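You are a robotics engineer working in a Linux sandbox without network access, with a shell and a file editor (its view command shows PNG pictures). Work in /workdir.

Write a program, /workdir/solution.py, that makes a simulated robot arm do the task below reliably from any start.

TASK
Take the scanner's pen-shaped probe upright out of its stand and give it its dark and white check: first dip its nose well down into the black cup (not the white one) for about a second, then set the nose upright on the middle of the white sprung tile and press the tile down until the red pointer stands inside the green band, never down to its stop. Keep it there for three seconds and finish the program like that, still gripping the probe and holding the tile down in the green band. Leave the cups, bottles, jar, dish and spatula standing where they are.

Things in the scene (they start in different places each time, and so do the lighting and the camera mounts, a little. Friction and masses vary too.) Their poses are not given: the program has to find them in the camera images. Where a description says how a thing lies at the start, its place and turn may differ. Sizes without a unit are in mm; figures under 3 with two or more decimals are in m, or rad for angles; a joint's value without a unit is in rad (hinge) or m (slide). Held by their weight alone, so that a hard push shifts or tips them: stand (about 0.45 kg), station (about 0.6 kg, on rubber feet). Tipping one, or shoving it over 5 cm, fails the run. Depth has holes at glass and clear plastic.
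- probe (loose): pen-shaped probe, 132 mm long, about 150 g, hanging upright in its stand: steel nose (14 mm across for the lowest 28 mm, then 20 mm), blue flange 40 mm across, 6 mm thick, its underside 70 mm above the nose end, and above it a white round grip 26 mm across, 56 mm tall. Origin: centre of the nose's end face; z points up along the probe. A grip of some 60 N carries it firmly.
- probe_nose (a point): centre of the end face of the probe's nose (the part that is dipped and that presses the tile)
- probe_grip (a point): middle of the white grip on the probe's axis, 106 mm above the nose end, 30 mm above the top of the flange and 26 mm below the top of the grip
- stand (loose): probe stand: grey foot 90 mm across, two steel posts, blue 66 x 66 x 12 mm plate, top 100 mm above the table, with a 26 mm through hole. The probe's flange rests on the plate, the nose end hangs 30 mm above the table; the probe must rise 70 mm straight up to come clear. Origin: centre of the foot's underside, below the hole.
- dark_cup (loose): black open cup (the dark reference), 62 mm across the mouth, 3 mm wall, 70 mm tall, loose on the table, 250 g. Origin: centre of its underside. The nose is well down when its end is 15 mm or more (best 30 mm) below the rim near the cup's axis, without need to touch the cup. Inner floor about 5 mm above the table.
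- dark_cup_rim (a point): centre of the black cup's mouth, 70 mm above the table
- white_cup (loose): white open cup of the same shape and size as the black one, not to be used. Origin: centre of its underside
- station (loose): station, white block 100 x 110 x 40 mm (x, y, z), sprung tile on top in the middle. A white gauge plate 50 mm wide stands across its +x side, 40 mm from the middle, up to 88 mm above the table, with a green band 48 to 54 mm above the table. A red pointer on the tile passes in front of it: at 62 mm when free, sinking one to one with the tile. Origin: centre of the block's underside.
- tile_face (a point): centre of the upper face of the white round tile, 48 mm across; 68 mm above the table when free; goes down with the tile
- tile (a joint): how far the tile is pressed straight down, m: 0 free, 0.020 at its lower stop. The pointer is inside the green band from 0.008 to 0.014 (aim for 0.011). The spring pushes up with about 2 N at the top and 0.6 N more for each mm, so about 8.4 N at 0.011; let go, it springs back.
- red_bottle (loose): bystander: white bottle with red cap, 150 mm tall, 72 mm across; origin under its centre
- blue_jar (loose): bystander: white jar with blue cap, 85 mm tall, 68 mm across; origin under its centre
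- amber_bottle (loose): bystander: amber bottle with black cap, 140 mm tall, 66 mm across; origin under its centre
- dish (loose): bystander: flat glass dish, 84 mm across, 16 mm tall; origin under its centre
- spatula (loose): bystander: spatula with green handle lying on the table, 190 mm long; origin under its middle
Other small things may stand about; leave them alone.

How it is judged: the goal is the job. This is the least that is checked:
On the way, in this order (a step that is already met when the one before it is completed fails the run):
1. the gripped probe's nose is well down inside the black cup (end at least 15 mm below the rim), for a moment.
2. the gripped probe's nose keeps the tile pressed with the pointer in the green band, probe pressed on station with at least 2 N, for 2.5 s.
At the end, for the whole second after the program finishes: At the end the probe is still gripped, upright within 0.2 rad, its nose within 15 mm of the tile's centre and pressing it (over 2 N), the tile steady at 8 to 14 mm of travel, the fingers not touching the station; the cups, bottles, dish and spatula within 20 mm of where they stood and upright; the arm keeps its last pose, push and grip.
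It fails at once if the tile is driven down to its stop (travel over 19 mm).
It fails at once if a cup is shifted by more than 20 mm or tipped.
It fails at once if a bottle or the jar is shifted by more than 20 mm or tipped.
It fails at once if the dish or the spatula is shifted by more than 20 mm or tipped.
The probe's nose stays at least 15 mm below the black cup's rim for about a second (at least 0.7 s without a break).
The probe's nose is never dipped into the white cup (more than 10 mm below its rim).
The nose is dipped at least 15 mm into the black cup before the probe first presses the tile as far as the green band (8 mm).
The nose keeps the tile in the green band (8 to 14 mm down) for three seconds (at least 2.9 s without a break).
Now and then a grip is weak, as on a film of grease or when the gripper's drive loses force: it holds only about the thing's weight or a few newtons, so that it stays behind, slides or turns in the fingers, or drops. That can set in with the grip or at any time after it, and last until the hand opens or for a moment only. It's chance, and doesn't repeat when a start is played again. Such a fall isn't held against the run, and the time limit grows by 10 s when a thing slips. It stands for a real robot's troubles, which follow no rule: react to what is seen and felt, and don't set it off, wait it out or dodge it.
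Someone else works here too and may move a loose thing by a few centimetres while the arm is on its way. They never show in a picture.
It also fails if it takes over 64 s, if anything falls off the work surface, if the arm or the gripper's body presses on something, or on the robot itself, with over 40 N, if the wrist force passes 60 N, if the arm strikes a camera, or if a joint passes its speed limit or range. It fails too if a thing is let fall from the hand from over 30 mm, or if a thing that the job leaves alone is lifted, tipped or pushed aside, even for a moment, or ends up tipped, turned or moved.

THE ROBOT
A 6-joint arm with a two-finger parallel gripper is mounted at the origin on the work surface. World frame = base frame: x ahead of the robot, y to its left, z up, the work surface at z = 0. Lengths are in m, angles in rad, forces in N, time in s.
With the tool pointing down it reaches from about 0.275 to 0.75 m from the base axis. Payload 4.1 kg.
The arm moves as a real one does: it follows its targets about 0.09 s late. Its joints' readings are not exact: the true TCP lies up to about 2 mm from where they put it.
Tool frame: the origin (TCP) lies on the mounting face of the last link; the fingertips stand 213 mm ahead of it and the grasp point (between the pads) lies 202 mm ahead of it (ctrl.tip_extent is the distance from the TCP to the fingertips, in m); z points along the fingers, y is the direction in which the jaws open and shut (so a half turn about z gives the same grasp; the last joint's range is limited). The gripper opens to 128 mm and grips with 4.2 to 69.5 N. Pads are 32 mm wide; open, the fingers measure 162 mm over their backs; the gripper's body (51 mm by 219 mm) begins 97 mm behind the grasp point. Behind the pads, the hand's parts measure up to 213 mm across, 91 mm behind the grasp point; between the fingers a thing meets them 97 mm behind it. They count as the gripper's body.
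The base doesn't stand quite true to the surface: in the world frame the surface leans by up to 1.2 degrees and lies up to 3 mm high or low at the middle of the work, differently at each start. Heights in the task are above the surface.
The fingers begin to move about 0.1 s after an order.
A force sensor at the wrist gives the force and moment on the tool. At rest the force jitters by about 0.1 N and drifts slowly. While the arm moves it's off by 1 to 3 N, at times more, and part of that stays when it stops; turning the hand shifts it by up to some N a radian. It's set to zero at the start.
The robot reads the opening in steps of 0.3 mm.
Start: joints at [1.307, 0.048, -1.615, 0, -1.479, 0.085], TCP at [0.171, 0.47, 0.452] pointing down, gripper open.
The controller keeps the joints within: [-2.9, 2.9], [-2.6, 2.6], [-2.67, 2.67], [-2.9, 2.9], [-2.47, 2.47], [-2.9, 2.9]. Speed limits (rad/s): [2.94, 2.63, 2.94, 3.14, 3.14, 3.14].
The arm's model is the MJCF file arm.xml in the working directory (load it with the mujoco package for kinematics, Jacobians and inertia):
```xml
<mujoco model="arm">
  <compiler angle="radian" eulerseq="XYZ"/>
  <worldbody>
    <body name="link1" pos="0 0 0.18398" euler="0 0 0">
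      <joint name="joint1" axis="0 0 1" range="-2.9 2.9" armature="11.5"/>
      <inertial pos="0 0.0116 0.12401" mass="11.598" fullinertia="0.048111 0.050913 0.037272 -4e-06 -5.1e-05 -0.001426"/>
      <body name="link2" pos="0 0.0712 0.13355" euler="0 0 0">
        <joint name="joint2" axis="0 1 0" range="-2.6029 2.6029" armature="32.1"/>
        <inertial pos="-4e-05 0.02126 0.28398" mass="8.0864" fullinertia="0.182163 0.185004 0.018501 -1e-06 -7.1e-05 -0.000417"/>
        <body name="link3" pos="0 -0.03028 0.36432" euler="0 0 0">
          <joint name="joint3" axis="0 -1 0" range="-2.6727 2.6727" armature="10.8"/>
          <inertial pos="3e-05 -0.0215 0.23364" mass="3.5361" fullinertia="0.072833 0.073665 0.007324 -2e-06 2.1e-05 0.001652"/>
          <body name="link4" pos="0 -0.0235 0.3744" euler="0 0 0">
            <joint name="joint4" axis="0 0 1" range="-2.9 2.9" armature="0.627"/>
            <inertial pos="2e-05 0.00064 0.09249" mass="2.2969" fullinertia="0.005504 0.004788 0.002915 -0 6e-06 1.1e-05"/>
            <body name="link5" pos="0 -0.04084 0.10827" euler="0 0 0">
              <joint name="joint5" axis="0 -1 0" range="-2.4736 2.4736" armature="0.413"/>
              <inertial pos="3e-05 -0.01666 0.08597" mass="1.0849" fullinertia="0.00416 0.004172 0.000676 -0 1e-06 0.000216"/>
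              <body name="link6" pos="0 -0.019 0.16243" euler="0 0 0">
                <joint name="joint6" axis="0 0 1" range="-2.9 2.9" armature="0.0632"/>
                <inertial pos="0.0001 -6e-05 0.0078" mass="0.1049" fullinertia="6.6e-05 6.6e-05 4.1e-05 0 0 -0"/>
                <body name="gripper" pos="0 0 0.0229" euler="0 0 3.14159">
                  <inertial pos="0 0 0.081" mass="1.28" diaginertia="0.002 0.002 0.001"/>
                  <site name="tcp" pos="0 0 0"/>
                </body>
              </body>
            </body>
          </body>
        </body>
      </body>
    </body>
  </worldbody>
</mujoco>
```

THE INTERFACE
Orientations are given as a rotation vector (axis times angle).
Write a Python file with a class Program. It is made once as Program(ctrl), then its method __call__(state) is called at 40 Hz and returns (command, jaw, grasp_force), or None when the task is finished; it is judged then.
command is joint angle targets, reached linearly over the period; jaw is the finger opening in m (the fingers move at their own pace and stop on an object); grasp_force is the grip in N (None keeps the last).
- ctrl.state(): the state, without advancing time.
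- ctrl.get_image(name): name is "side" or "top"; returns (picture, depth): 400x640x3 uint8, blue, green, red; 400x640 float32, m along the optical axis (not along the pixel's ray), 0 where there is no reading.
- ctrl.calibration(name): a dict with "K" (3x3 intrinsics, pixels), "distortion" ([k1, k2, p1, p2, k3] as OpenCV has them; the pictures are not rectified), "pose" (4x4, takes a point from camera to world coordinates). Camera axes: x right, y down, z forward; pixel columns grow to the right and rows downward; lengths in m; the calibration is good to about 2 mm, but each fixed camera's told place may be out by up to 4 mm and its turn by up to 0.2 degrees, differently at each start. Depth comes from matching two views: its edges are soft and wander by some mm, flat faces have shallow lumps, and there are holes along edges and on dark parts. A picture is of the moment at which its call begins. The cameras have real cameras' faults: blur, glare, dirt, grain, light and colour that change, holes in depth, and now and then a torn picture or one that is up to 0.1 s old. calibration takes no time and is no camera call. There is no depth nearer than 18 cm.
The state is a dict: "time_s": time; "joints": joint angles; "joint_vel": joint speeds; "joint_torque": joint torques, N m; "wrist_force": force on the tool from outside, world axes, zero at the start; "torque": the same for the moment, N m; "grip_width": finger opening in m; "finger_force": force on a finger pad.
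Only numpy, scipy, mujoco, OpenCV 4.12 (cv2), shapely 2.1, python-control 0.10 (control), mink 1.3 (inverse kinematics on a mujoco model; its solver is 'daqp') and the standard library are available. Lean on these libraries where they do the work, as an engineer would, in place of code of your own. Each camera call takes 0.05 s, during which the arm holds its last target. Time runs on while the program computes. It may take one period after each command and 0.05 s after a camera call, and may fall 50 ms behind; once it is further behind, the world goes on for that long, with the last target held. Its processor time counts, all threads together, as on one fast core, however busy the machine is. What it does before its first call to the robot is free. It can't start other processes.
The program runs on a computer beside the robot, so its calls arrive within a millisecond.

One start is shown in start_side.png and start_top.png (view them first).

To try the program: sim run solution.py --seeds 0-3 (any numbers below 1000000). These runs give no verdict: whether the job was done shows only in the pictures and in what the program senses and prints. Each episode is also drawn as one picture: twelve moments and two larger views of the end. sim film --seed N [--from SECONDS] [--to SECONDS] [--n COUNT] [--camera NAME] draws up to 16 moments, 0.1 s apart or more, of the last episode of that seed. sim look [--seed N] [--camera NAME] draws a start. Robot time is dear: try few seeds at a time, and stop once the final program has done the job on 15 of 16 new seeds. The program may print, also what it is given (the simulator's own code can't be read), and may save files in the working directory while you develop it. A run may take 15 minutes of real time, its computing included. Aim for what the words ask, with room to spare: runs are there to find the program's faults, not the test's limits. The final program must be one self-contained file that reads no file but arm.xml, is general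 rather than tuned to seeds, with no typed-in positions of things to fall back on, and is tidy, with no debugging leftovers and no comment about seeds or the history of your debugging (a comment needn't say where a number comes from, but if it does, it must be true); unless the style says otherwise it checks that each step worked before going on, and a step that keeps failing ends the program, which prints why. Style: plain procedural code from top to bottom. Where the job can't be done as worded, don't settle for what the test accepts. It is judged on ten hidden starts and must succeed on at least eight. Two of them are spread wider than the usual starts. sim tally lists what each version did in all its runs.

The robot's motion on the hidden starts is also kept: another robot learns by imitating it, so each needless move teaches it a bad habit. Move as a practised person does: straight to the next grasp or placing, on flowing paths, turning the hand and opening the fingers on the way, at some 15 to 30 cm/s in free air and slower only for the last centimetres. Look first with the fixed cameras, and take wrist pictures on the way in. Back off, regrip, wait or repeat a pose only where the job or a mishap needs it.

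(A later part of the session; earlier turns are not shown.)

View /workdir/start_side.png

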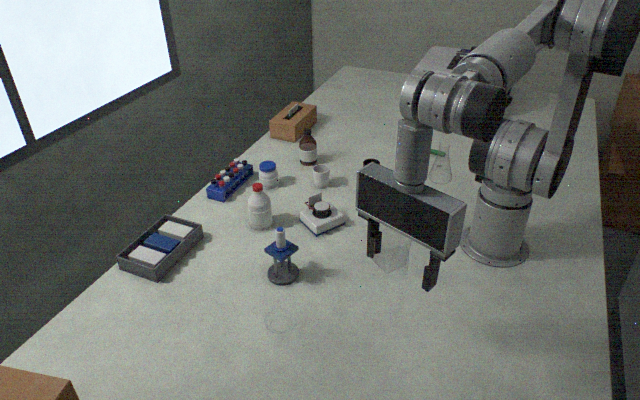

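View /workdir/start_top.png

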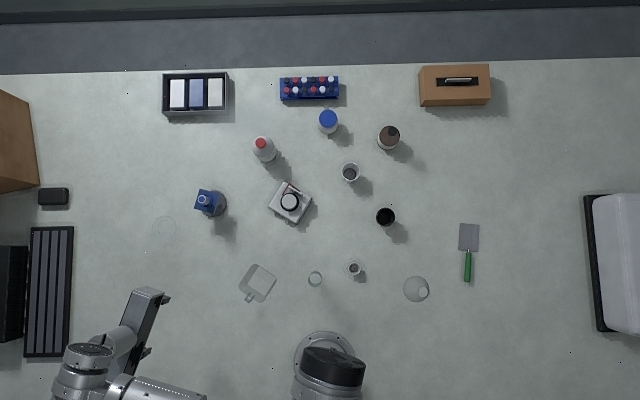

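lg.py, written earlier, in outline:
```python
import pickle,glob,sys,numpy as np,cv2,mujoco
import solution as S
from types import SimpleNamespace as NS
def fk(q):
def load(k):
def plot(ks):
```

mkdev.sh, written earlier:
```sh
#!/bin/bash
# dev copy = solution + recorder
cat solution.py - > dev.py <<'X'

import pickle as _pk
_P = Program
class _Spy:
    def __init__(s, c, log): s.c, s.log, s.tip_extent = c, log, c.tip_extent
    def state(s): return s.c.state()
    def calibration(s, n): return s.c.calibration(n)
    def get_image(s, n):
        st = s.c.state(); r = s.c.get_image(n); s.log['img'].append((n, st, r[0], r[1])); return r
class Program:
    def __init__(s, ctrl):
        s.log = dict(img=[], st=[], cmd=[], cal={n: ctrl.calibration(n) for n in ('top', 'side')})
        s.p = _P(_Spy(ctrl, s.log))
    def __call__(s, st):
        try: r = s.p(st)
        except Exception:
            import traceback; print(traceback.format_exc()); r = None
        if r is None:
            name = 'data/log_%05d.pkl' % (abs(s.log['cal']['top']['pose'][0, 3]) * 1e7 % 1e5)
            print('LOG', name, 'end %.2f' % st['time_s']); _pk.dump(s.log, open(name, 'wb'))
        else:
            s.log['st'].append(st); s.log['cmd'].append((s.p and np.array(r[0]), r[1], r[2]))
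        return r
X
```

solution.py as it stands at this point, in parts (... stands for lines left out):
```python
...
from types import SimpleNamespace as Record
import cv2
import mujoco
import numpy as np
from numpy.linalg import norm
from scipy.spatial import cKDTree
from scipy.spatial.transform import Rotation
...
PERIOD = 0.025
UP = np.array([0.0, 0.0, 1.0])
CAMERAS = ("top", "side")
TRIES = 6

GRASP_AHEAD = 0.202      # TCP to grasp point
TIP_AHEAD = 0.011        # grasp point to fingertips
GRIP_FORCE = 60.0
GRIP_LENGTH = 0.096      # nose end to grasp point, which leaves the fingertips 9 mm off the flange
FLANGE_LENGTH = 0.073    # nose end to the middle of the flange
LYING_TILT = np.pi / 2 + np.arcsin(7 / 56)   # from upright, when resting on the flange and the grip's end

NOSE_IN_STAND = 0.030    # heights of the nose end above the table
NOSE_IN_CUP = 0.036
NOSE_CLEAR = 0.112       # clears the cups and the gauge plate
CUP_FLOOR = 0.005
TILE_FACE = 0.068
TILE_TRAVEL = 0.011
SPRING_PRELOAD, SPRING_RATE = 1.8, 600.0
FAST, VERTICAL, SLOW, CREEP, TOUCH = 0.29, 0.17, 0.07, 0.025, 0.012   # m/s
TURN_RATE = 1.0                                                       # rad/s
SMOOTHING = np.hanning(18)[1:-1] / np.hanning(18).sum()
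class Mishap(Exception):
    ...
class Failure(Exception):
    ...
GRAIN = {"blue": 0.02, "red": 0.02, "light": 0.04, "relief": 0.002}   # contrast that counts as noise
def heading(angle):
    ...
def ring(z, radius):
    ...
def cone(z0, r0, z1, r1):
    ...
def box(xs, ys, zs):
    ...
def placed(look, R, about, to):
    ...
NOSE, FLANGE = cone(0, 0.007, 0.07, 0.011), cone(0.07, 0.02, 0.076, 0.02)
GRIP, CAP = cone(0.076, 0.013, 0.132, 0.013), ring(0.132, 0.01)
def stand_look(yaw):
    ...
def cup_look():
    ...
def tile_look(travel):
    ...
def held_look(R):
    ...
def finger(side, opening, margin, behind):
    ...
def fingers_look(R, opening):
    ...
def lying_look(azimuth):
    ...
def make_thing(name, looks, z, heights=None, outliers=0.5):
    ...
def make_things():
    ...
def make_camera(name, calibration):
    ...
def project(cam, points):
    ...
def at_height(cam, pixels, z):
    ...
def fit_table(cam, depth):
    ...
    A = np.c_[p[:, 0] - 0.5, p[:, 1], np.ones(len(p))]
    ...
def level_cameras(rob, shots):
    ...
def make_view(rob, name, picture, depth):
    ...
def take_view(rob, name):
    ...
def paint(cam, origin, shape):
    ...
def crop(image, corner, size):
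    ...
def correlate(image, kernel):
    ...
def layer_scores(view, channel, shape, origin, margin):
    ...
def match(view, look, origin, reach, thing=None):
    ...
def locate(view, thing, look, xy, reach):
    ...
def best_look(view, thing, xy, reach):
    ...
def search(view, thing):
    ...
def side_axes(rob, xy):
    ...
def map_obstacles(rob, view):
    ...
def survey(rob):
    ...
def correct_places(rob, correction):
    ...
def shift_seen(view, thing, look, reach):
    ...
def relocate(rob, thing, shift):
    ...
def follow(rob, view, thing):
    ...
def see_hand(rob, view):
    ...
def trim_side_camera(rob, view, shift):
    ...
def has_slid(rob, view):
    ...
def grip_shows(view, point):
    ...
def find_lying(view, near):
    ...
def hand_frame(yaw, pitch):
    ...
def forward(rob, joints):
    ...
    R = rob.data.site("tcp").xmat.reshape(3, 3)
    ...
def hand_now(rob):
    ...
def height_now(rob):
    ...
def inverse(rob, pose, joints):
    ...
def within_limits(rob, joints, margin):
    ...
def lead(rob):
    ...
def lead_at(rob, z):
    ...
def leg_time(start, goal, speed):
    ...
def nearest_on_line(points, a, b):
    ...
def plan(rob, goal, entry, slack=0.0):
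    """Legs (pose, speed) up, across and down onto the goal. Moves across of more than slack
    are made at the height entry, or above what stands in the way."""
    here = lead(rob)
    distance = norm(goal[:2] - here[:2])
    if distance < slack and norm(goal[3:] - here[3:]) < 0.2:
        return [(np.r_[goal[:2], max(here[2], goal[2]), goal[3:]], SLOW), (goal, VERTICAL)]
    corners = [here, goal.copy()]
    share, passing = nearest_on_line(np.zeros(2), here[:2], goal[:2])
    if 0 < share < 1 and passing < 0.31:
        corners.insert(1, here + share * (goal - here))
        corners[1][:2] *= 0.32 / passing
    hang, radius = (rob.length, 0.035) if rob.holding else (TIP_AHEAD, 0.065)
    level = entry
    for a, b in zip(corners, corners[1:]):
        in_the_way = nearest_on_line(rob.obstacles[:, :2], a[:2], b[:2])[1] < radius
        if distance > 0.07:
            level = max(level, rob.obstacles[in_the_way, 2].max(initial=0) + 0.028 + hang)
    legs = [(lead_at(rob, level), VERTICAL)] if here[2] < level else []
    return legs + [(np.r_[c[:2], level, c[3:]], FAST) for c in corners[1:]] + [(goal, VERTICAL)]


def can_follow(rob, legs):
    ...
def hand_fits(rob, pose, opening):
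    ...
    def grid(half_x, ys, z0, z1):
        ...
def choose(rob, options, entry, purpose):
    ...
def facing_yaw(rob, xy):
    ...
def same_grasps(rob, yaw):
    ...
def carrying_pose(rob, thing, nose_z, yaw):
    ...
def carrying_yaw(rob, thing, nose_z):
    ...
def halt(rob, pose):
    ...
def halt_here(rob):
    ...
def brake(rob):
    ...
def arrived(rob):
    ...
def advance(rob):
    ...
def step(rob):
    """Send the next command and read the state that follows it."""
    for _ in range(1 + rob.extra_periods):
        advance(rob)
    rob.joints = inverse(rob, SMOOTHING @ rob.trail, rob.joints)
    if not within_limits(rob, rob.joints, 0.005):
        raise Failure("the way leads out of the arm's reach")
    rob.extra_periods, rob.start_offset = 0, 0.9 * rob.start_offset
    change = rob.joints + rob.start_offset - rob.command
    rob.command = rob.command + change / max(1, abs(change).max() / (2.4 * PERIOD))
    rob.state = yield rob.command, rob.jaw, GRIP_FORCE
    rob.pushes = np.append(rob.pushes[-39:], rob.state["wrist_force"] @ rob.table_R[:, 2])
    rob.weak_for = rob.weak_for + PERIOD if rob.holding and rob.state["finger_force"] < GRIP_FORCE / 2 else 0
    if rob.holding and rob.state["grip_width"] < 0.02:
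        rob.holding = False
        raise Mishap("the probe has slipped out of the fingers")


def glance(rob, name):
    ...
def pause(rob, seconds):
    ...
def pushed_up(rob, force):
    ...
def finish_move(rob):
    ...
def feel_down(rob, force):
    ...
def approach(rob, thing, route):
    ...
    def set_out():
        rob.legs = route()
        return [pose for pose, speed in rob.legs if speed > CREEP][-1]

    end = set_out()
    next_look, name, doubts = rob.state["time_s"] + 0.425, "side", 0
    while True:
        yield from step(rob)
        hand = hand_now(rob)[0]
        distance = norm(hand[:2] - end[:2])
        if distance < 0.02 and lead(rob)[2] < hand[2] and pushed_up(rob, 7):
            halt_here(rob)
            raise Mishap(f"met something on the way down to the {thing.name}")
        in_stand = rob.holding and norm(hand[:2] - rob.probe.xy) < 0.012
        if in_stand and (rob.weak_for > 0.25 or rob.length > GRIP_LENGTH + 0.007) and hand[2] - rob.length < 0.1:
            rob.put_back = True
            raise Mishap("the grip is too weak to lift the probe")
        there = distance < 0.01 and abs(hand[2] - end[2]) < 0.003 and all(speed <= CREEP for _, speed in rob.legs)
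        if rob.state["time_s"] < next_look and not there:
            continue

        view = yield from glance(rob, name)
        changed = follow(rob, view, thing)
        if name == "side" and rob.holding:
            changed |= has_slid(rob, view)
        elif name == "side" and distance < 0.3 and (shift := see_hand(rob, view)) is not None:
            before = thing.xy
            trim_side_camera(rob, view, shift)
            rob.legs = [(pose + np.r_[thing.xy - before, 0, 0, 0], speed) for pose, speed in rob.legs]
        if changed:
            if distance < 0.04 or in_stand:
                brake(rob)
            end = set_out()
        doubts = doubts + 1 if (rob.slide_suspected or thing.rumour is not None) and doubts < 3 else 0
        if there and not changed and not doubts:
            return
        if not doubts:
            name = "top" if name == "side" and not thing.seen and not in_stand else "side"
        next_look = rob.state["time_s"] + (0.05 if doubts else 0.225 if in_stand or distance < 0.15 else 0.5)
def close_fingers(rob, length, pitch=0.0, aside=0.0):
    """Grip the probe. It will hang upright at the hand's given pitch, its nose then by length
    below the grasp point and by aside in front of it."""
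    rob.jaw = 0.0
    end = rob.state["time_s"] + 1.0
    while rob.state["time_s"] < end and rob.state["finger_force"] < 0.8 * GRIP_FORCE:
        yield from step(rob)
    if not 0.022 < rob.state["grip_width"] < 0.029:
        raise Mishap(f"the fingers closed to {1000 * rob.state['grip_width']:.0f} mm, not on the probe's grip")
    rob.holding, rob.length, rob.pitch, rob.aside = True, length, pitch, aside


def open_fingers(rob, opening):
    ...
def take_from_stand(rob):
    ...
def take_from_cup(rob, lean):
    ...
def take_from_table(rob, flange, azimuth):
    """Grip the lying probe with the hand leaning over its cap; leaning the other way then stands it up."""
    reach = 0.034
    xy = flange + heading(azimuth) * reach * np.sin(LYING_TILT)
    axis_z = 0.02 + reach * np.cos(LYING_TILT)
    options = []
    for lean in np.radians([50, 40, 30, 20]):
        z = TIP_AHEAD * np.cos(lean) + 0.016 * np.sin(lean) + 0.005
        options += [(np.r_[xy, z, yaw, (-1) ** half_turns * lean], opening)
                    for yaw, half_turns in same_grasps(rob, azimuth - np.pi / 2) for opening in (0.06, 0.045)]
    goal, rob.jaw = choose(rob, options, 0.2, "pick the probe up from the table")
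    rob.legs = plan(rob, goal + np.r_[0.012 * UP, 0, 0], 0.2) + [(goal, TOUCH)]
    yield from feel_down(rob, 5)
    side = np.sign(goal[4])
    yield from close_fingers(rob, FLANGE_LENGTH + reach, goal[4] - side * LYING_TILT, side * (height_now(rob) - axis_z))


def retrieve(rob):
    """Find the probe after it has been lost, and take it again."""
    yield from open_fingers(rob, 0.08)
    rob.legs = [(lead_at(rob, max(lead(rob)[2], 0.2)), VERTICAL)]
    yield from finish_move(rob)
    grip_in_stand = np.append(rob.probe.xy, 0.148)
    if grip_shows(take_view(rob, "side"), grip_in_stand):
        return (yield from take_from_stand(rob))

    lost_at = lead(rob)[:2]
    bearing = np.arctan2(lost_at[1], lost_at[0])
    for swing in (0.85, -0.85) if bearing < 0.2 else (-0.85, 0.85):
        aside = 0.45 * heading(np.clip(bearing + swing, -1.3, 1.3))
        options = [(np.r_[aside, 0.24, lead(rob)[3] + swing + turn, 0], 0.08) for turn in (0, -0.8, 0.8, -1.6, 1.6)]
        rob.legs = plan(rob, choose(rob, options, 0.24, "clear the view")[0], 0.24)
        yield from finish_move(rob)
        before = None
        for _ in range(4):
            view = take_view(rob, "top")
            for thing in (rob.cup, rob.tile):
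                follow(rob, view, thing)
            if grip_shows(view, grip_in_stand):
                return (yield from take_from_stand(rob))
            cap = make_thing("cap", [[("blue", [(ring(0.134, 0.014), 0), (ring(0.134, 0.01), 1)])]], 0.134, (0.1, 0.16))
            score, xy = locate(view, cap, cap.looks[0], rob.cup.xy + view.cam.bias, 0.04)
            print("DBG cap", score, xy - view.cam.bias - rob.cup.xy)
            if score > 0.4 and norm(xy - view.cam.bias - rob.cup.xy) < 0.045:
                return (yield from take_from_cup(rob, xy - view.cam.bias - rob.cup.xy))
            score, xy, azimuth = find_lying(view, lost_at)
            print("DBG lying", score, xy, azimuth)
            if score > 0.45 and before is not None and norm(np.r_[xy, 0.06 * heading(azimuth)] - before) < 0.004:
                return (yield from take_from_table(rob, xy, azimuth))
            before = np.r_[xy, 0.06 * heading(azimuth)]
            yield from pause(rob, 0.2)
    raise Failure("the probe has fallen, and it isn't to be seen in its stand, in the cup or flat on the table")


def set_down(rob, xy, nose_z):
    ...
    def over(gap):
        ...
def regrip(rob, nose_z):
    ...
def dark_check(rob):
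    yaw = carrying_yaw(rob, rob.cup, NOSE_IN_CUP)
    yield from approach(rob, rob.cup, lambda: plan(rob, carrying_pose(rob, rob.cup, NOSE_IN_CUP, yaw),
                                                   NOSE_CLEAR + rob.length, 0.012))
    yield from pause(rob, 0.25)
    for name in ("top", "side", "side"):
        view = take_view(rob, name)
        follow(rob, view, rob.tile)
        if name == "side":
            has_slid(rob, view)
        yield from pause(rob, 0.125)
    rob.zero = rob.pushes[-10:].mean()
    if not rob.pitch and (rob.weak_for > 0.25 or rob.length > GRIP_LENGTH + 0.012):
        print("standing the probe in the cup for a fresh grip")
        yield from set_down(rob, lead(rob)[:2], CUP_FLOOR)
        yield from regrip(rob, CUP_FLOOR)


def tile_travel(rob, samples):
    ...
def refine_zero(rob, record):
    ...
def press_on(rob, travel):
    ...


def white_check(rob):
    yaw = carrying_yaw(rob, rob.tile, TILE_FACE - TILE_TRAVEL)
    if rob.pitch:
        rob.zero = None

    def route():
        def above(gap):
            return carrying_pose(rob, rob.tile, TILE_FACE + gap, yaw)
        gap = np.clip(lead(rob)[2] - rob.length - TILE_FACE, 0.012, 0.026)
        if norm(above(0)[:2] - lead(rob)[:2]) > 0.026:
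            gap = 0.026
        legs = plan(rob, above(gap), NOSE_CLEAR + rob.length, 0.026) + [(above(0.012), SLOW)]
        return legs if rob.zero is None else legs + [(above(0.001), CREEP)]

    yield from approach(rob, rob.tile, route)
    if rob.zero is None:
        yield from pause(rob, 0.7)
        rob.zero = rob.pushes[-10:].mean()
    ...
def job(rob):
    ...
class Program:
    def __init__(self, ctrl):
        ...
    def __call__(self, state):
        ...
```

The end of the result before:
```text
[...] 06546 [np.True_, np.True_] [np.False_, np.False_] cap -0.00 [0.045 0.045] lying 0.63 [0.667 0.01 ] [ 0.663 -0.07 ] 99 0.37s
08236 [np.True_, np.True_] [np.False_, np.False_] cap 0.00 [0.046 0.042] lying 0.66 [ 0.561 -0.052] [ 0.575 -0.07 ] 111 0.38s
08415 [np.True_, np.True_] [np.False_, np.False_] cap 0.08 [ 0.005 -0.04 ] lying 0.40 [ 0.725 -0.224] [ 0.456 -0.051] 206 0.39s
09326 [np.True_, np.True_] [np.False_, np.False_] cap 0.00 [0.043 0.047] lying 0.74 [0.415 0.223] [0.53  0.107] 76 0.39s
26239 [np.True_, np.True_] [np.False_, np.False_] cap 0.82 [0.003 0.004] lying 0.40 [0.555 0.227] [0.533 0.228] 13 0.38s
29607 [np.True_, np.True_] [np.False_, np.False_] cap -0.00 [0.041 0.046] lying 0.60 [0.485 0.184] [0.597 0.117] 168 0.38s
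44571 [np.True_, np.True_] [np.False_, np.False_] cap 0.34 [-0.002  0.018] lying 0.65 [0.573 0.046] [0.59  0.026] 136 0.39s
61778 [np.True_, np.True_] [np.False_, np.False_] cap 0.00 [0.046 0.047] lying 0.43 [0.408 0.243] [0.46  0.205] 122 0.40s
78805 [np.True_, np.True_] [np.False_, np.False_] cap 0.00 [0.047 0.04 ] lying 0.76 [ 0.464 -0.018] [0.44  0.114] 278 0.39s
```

```bash
cd /workdir; sed -i 's/if score > 0.4 and norm(xy - view/if score > 0.55 and norm(xy - view/; s/if score > 0.45 and before/if score > 0.52 and before/' solution.py; cat > r.sh <<'E'
#!/bin/bash
./mkdev.sh "$2"; sim run dev.py --seeds $1 > out.txt; grep -vE "DBG.*(follow|hand|probe 0|cup 0|tile 0)|drawn|printed:" out.txt | sed 's/(forces smoothed.*limit)//' | cut -c1-260
E
chmod +x r.sh; ./r.sh 2,8,9,13,15,1
```

```text
seed 2: ran (14.8 s, 0.35 s of it while the program computed)
  peaks : {'wrist_N': 5.96, 'joint_speed': 0.46}; upsets: ['station was moved 19 mm at 8.7 s']
    the tile has been moved by 19 mm
    DBG refine 9.9 10.1
    done: the tile is held 10.1 mm down
    LOG data/log_44571 end 13.50
seed 8: ran (15.36 s, 0.36 s of it while the program computed)
  peaks : {'wrist_N': 6.21, 'joint_speed': 0.4}; upsets: ['station was moved 16 mm at 9.1 s']
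    the tile has been moved by 16 mm
    DBG refine 10.9 10.7
    done: the tile is held 10.8 mm down
    LOG data/log_29607 end 14.06
seed 9: ran (13.88 s, 0.33 s of it while the program computed)
  peaks : {'wrist_N': 7.07, 'joint_speed': 0.45}; upsets: ['station was moved 22 mm at 7.6 s']
    the tile has been moved by 21 mm
    DBG refine 11.9 11.7
    done: the tile is held 11.7 mm down
    LOG data/log_08415 end 12.58
seed 13: ran (13.92 s, 0.35 s of it while the program computed)
  peaks : {'wrist_N': 6.51, 'joint_speed': 0.5}; upsets: ['station was moved 32 mm at 7.2 s']
    the tile has been moved by 32 mm
    DBG refine 10.3 10.3
    done: the tile is held 10.3 mm down
    LOG data/log_30650 end 12.62
seed 15: ran (15.12 s, 0.33 s of it while the program computed)
  peaks : {'wrist_N': 6.16, 'joint_speed': 0.4}
    DBG refine 10.2 10.8
    done: the tile is held 10.5 mm down
    LOG data/log_99667 end 13.82
seed 1: ran (14.3 s, 0.33 s of it while the program computed)
  peaks : {'wrist_N': 6.84, 'joint_speed': 0.56}
    the probe has slid 8 mm in the fingers
    DBG refine 11.3 11.3
    done: the tile is held 11.4 mm down
    LOG data/log_78805 end 13.00
6 run
```

```bash
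cd /workdir; awk "/^seed 1:/,/LOG/" out.txt | grep -E "hand|slid"; python -c "
from lg import *
plot(['78805','29607'])"; ls -t pics | head -6
```

View /workdir/pics/p.png

```text
    DBG 0.47 hand 0 0.77 [-0.6 -0.2]
    DBG 1.00 hand 0 0.80 [-0.9 -0.9]
    DBG 1.52 hand 0 0.83 [-0.4 -0.1]
    DBG 1.77 hand 0 0.83 [-0.  -0.2]
    DBG 2.02 hand 0 0.66 [-0.  -0.5]
    DBG 2.50 hand 1 0.58 [-0.1 -1.7]
    DBG 2.95 hand 1 0.63 [-0.2 -1.8]
    DBG 3.23 hand 1 0.66 [-0.1 -2.2]
    DBG 3.48 hand 1 0.69 [-0.1 -2. ]
    DBG 4.53 hand 1 0.74 [-0.6  0.6]
    DBG 4.62 hand 1 0.79 [ 0.2 -1. ]
    DBG 5.15 hand 1 0.79 [ 0.2 -0. ]
    DBG 5.40 hand 1 0.78 [0.2 0.1]
    DBG 5.65 hand 1 0.76 [ 0.3 -0.1]
    DBG 5.90 hand 1 0.75 [ 0.5 -1.3]
    DBG 6.08 hand 1 0.81 [0.5 0.2]
    DBG 6.17 hand 1 0.80 [0.7 0.3]
    the probe has slid 8 mm in the fingers
    DBG 6.42 hand 1 0.81 [0.4 0.1]
    DBG 6.58 hand 1 0.72 [0.5 0.3]
    DBG 6.95 hand 1 0.76 [0.5 0.3]
    DBG 7.08 hand 1 0.77 [0.5 0.3]
    DBG 7.65 hand 1 0.72 [0.6 0.2]
    DBG 8.15 hand 1 0.70 [0.6 0.1]
    DBG 8.40 hand 1 0.71 [0.3 0.2]
    DBG 8.65 hand 1 0.61 [0.2 0.3]
p.png
film_60_15.png
film_60_13.png
film_60_9.png
film_60_8.png
film_60_2.png
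```

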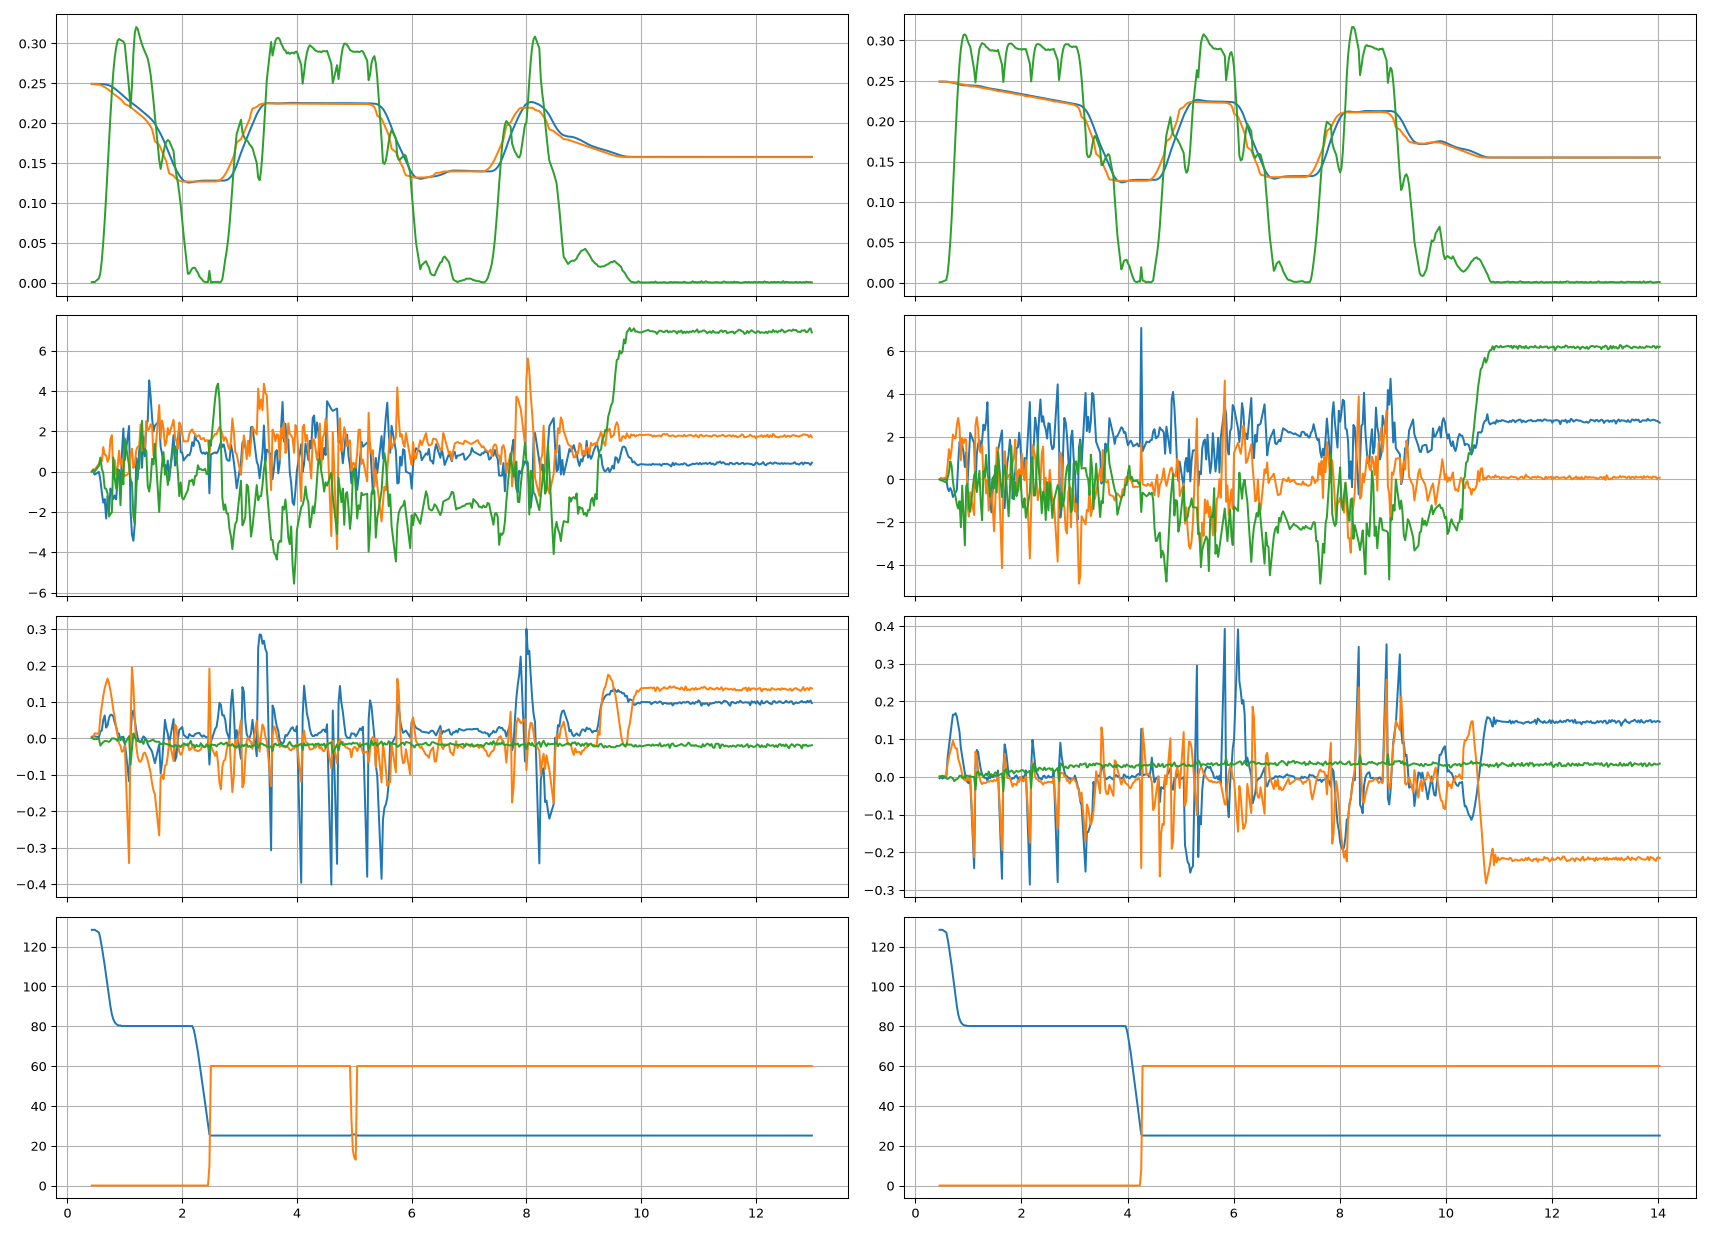

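```bash
cd /workdir; python - <<'E'
s=open('solution.py').read()
s=s.replace('''    yield from approach(rob, rob.cup, lambda: plan(rob, carrying_pose(rob, rob.cup, NOSE_IN_CUP, yaw),
                                                   NOSE_CLEAR + rob.length, 0.012))
''','''
    def route():
        nose_z = np.clip(lead(rob)[2] - rob.length, CUP_FLOOR + 0.015, NOSE_IN_CUP)
        return plan(rob, carrying_pose(rob, rob.cup, nose_z if rob.length > length else NOSE_IN_CUP, yaw),
                    NOSE_CLEAR + rob.length, 0.012)

    yield from approach(rob, rob.cup, route)
''').replace('''    yaw = carrying_yaw(rob, rob.cup, NOSE_IN_CUP)
''','''    yaw, length = carrying_yaw(rob, rob.cup, NOSE_IN_CUP), rob.length
''')
open('solution.py','w').write(s)
E
./r.sh 1-4 open,0.9,2.2,12
```

```text
seed 1: ran (24.22 s, 1.15 s of it while the program computed)
  peaks : {'wrist_N': 6.6, 'joint_speed': 0.56}
    INJECT open 4.15
    at 4.7 s: the probe has slipped out of the fingers
    DBG cap 0.0 [0.04185491 0.04306955]
    DBG lying 0.7264344096183777 [0.45664128 0.00442692] 4.834562028024293
    DBG cap 9.240943472832441e-05 [-0.00617955  0.0141134 ]
    DBG lying 0.7432291507720947 [0.45768388 0.00456031] 4.799655442984406
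    DBG refine 10.3 11.1
    done: the tile is held 10.9 mm down
    LOG data/log_78805 end 22.93
seed 2: ran (10.89 s, 1.24 s of it while the program computed)
  peaks : {'wrist_N': 3.47, 'joint_speed': 0.46}
    INJECT open 4.61
    at 5.2 s: the probe has slipped out of the fingers
    DBG cap -0.0 [0.04797851 0.04808443]
    DBG lying 0.7907792925834656 [0.67441823 0.0827626 ] 5.672320068981572
    the black cup has been moved by 7 mm
    DBG cap -0.0 [0.04801261 0.04843806]
    DBG lying 0.7802897095680237 [0.67430502 0.08288465] 5.672320068981572
    stopped: no room or no reach for the hand to pick the probe up from the table
    LOG data/log_44571 end 9.07
seed 3: ran (27.01 s, 1.18 s of it while the program computed)
  peaks : {'wrist_N': 6.45, 'joint_speed': 0.62}; upsets: ['station was moved 25 mm at 1.1 s']
    INJECT open 4.71
    at 5.3 s: the probe has slipped out of the fingers
    DBG cap 0.0 [0.04382213 0.0475873 ]
    DBG lying 0.7661475539207458 [ 0.66534754 -0.06694328] 5.183627878423159
    DBG cap 0.0 [0.04389035 0.04442959]
    DBG lying 0.7757301926612854 [ 0.66405489 -0.06741103] 5.1661745859032155
    the tile has been moved by 25 mm
    DBG refine 10.9 10.5
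    done: the tile is held 10.6 mm down
    LOG data/log_08236 end 25.71
seed 4: ran (26.46 s, 1.51 s of it while the program computed)
  peaks : {'wrist_N': 7.29, 'joint_speed': 0.44}
    INJECT open 4.49
    at 5.0 s: the probe has slipped out of the fingers
    DBG cap -0.0 [0.045215   0.04471763]
    DBG lying 0.7283324599266052 [0.64750267 0.02699646] 4.747295565424576
    DBG cap -0.0 [0.04872283 0.04472385]
    DBG lying 0.7039656639099121 [0.64738794 0.02756208] 4.817108735504349
    DBG cap 0.14579112827777863 [ 0.03974045 -0.03858424]
    DBG lying 0.6875266432762146 [0.64968973 0.02766352] 4.799655442984406
    DBG refine 10.5 10.5
    done: the tile is held 10.4 mm down
    LOG data/log_06546 end 25.16
4 run
```

```bash
cd /workdir; grep picture out.txt; cp $(grep "seed 3 drawn" out.txt | awk '{print $NF}') pics/a.png;  cp $(grep "seed 2 drawn" out.txt | awk '{print $NF}') pics/b.png; python -c "
from lg import *
plot(['08236','06546'])"; awk "/^seed 3:/,/LOG/" out.txt | tail -32
```

View /workdir/pics/a.png

View /workdir/pics/b.png

View /workdir/pics/p.png

```text
seed 1 drawn, picture: /workdir/pics/film_64_1.png
seed 2 drawn, picture: /workdir/pics/film_64_2.png
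seed 3 drawn, picture: /workdir/pics/film_64_3.png
seed 4 drawn, picture: /workdir/pics/film_64_4.png
    DBG lying 0.7757301926612854 [ 0.66405489 -0.06741103] 5.1661745859032155
    DBG follow side black cup 0.78 [ 2.5 -5. ]
    DBG follow side black cup 0.83 [ 1.7 -4.2]
    DBG follow side black cup 0.84 [ 1.9 -4.9]
    DBG follow side black cup 0.84 [ 1.9 -4.8]
    DBG follow side black cup 0.84 [ 1.7 -4.3]
    DBG follow side black cup 0.84 [ 1.7 -4. ]
    DBG follow side black cup 0.84 [ 1.8 -4. ]
    DBG follow side black cup 0.85 [ 1.7 -4. ]
    DBG follow side black cup 0.85 [ 1.7 -3.9]
    DBG follow side black cup 0.85 [ 1.7 -3.9]
    DBG follow side black cup 0.84 [ 1.5 -3.6]
    DBG follow side black cup 0.84 [ 2.  -5.2]
    DBG follow side black cup 0.70 [-3.3 13.6]
    DBG follow side black cup 0.48 [-15.   40.5]
    DBG follow top black cup 0.51 [-36.1 -38.1]
    DBG follow top tile 0.79 [-12.5  21.5]
    DBG follow side tile 0.88 [-12.9  21.7]
    the tile has been moved by 25 mm
    DBG follow side tile 0.88 [-0.3 -0. ]
    DBG follow side tile 0.88 [-0.2  0. ]
    DBG follow side tile 0.88 [-0.3  0. ]
    DBG follow side tile 0.86 [-0.4 -0. ]
    DBG follow side tile 0.86 [-0.4  0.2]
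    DBG follow side tile 0.64 [10.8  9. ]
    DBG follow top tile 0.77 [ 0.  -0.5]
    DBG follow side tile 0.00 [ 46.4 -29.6]
    DBG refine 10.9 10.5
    DBG follow side tile 0.45 [-2.9 77.1]
    DBG follow side tile 0.45 [-2.9 77.1]
    done: the tile is held 10.6 mm down
    LOG data/log_08236 end 25.71
```

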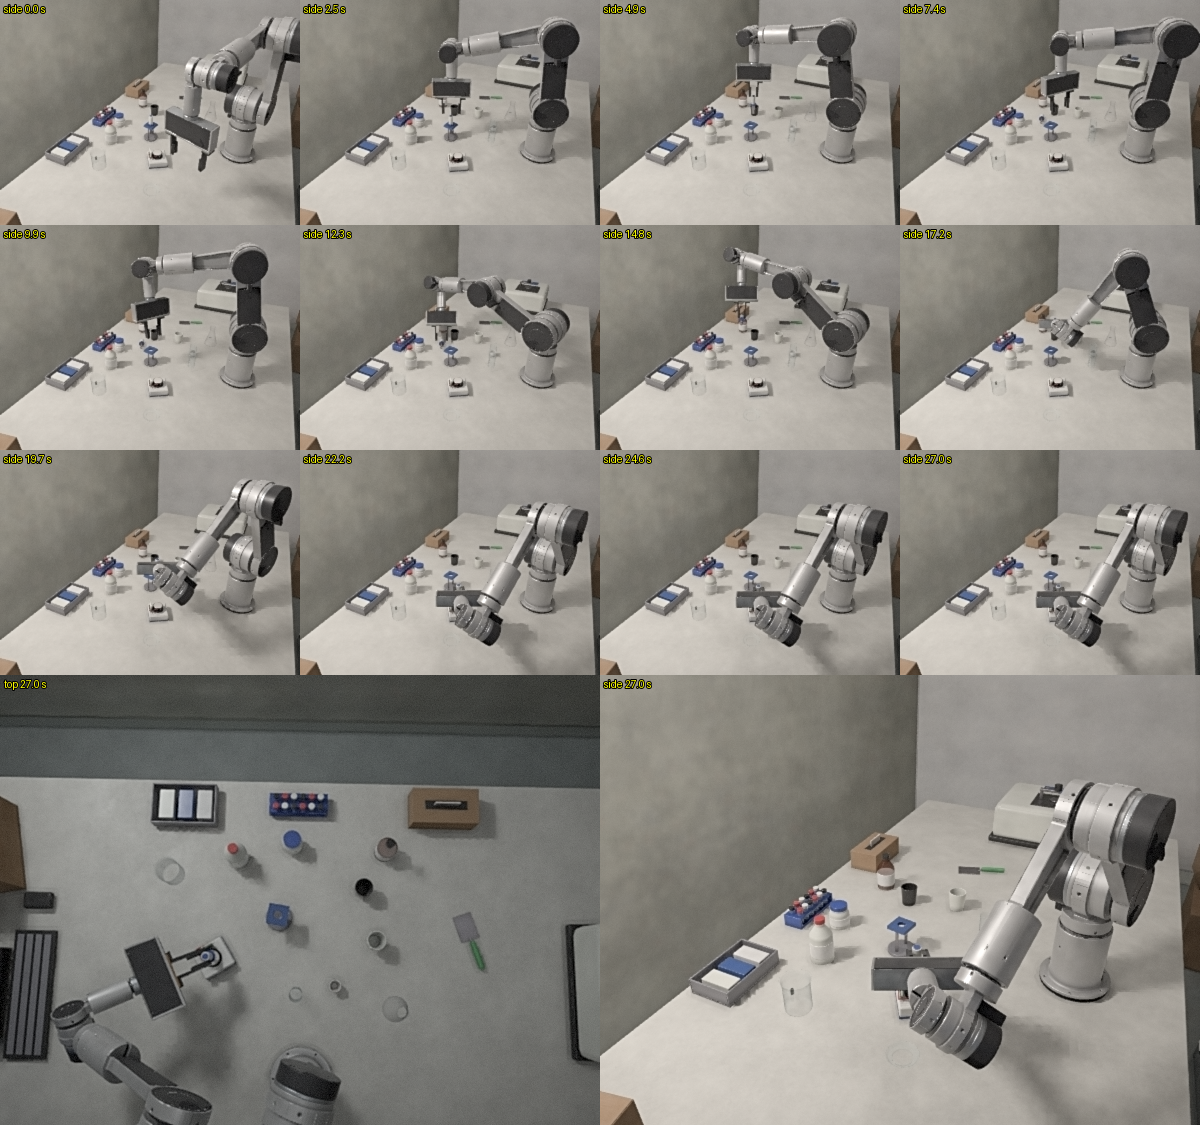

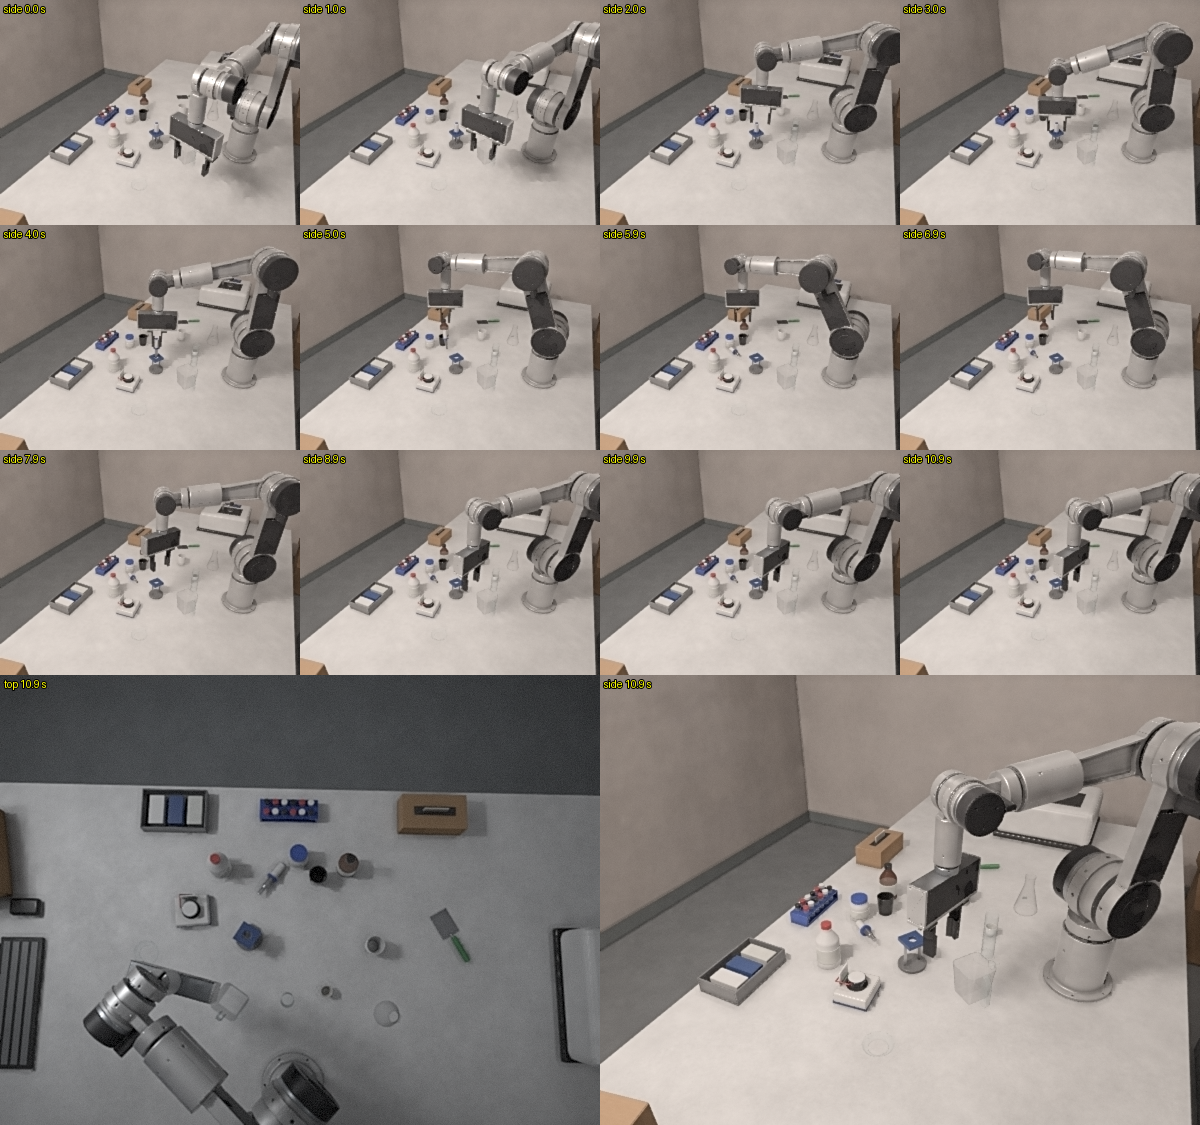

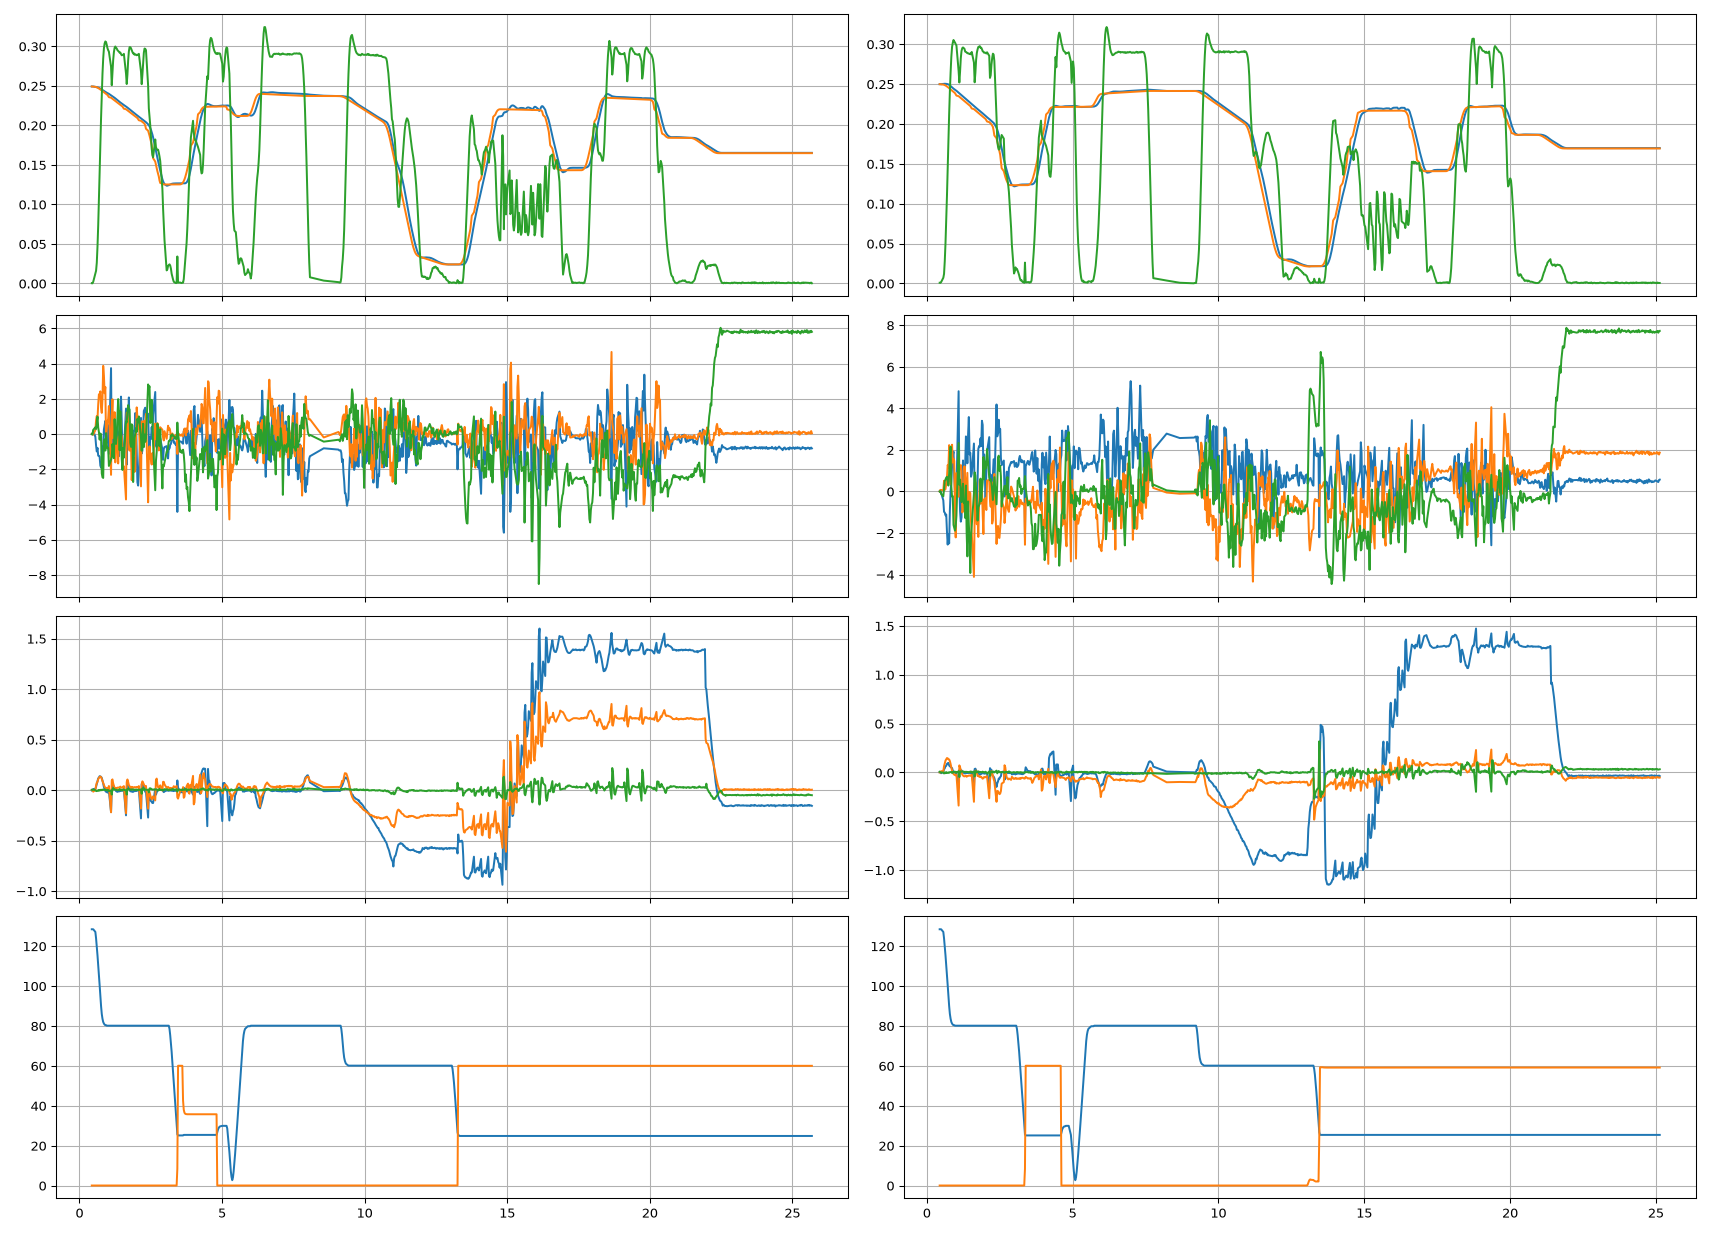

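```bash
cd /workdir; python - <<'E'
s=open('solution.py').read()
def R(a,b):
    global s
    assert s.count(a)==1,(a,s.count(a)); s=s.replace(a,b)
R('''GRIP_FORCE = 60.0
''','''GRIP_FORCE = 60.0
FIRM_FORCE = 50.0        # less on a pad means a weak grip
''')
R("< GRIP_FORCE / 2 else","< FIRM_FORCE else")
R("< 0.8 * GRIP_FORCE:","< FIRM_FORCE:")
R("[50, 40, 30, 20]","[50, 40, 30, 20, 10, 0]")
R("(-1) ** half_turns * lean], opening)\n","(-1) ** half_turns * lean], opening, (-1) ** half_turns)\n")
R('''    goal, rob.jaw = choose(rob, options, 0.2, "pick''','''    goal, rob.jaw, side = choose(rob, options, 0.2, "pick''')
R("    side = np.sign(goal[4])\n","")
R('''    level = entry
''','''    level = entry
    if distance > 0.07:   # a hand that lies nearly flat needs room under its wrist
        level += 0.39 * max(0.0, 0.22 - np.cos(goal[4]))
''')
R('''        next_look = rob.state["time_s"] + (0.05 if doubts else 0.225 if in_stand or distance < 0.15 else 0.5)''',
'''        closing_in = distance < 0.15 and norm(end[3:] - lead(rob)[3:]) < 0.3
        next_look = rob.state["time_s"] + (0.05 if doubts else 0.225 if in_stand or closing_in else 0.5)''')
R('''(np.r_[aside, 0.24, lead(rob)[3] + swing + turn, 0], 0.08)''','''(np.r_[aside, 0.21, lead(rob)[3] + turn, 0], 0.08)''')
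R('''choose(rob, options, 0.24, "clear the view")[0], 0.24)''','''choose(rob, options, 0.21, "clear the view")[0], 0.21)''')
open('solution.py','w').write(s)
E
echo "== stays behind"; ./r.sh 5 loose,0.1,0.15,30; echo "== slides in lift"; ./r.sh 6 loose,0.3,0.35,4; echo "== slides in carry";./r.sh 7,10 loose,1.2,1.4,3; echo "== weak in carry"; ./r.sh 11 weak,1.3,1.4,9999; echo "== weak at lift"; ./r.sh 12 weak,0.05,0.1,9999;  echo "== drop";./r.sh 2 open,0.9,2.2,12
```

```text
== stays behind
seed 5: ran (18.87 s, 0.34 s of it while the program computed)
  peaks : {'wrist_N': 23.39, 'joint_speed': 0.41}
    INJECT loose 4.88
    the probe has slid 39 mm in the fingers
    at 5.4 s: the grip is too weak to lift the probe
    at 5.9 s: the probe has slipped out of the fingers
    DBG refine 11.0 11.4
    done: the tile is held 11.2 mm down
    LOG data/log_01036 end 17.57
1 run
== slides in lift
seed 6: stopped at 6.44 s: the force at the wrist passed 60 N (6.44 s, 0.33 s of it while the program computed)
  peaks : {'wrist_N': 68.87, 'joint_speed': 0.39}
    INJECT loose 4.78
    the black cup has been moved by 56 mm
1 run
== slides in carry
seed 7: ran (5.37 s, 0.34 s of it while the program computed)
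  peaks : {'wrist_N': 2.19, 'joint_speed': 0.41}
    stopped: no room or no reach for the hand to bring the probe to the black cup
    LOG data/log_26239 end 4.02
seed 10: ran (13.26 s, 0.36 s of it while the program computed)
  peaks : {'wrist_N': 6.62, 'joint_speed': 0.47}
    the probe has been moved by 9 mm
    the probe has been moved by 9 mm
    INJECT loose 4.92
    DBG refine 10.8 10.4
    done: the tile is held 10.6 mm down
    LOG data/log_87395 end 11.96
2 run
== weak in carry
seed 11: ran (19.15 s, 0.33 s of it while the program computed)
  peaks : {'wrist_N': 13.53, 'joint_speed': 0.43}
    INJECT weak 5.79
    standing the probe in the cup for a fresh grip
    DBG refine 11.6 11.4
    done: the tile is held 11.6 mm down
    LOG data/log_47459 end 17.85
1 run
== weak at lift
seed 12: ran (18.33 s, 0.33 s of it while the program computed)
  peaks : {'wrist_N': 14.62, 'joint_speed': 0.41}
    INJECT weak 4.26
    at 4.5 s: the grip is too weak to lift the probe
    DBG refine 10.9 10.3
    done: the tile is held 10.6 mm down
    LOG data/log_86621 end 17.03
1 run
== drop
seed 2: ran (14.68 s, 1.31 s of it while the program computed)
  peaks : {'wrist_N': 3.46, 'joint_speed': 0.47}
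    INJECT open 4.58
    at 5.2 s: the probe has slipped out of the fingers
    DBG cap -0.0 [0.0480099  0.04655735]
    DBG lying 0.797295331954956 [0.67641723 0.08514969] 5.672320068981571
    the black cup has been moved by 8 mm
    DBG cap -0.0 [0.04801737 0.04843705]
    DBG lying 0.8030517101287842 [0.67679462 0.08518622] 5.689773361501515
    stopped: no room or no reach for the hand to bring the probe to the black cup
    LOG data/log_44571 end 13.30
1 run
```

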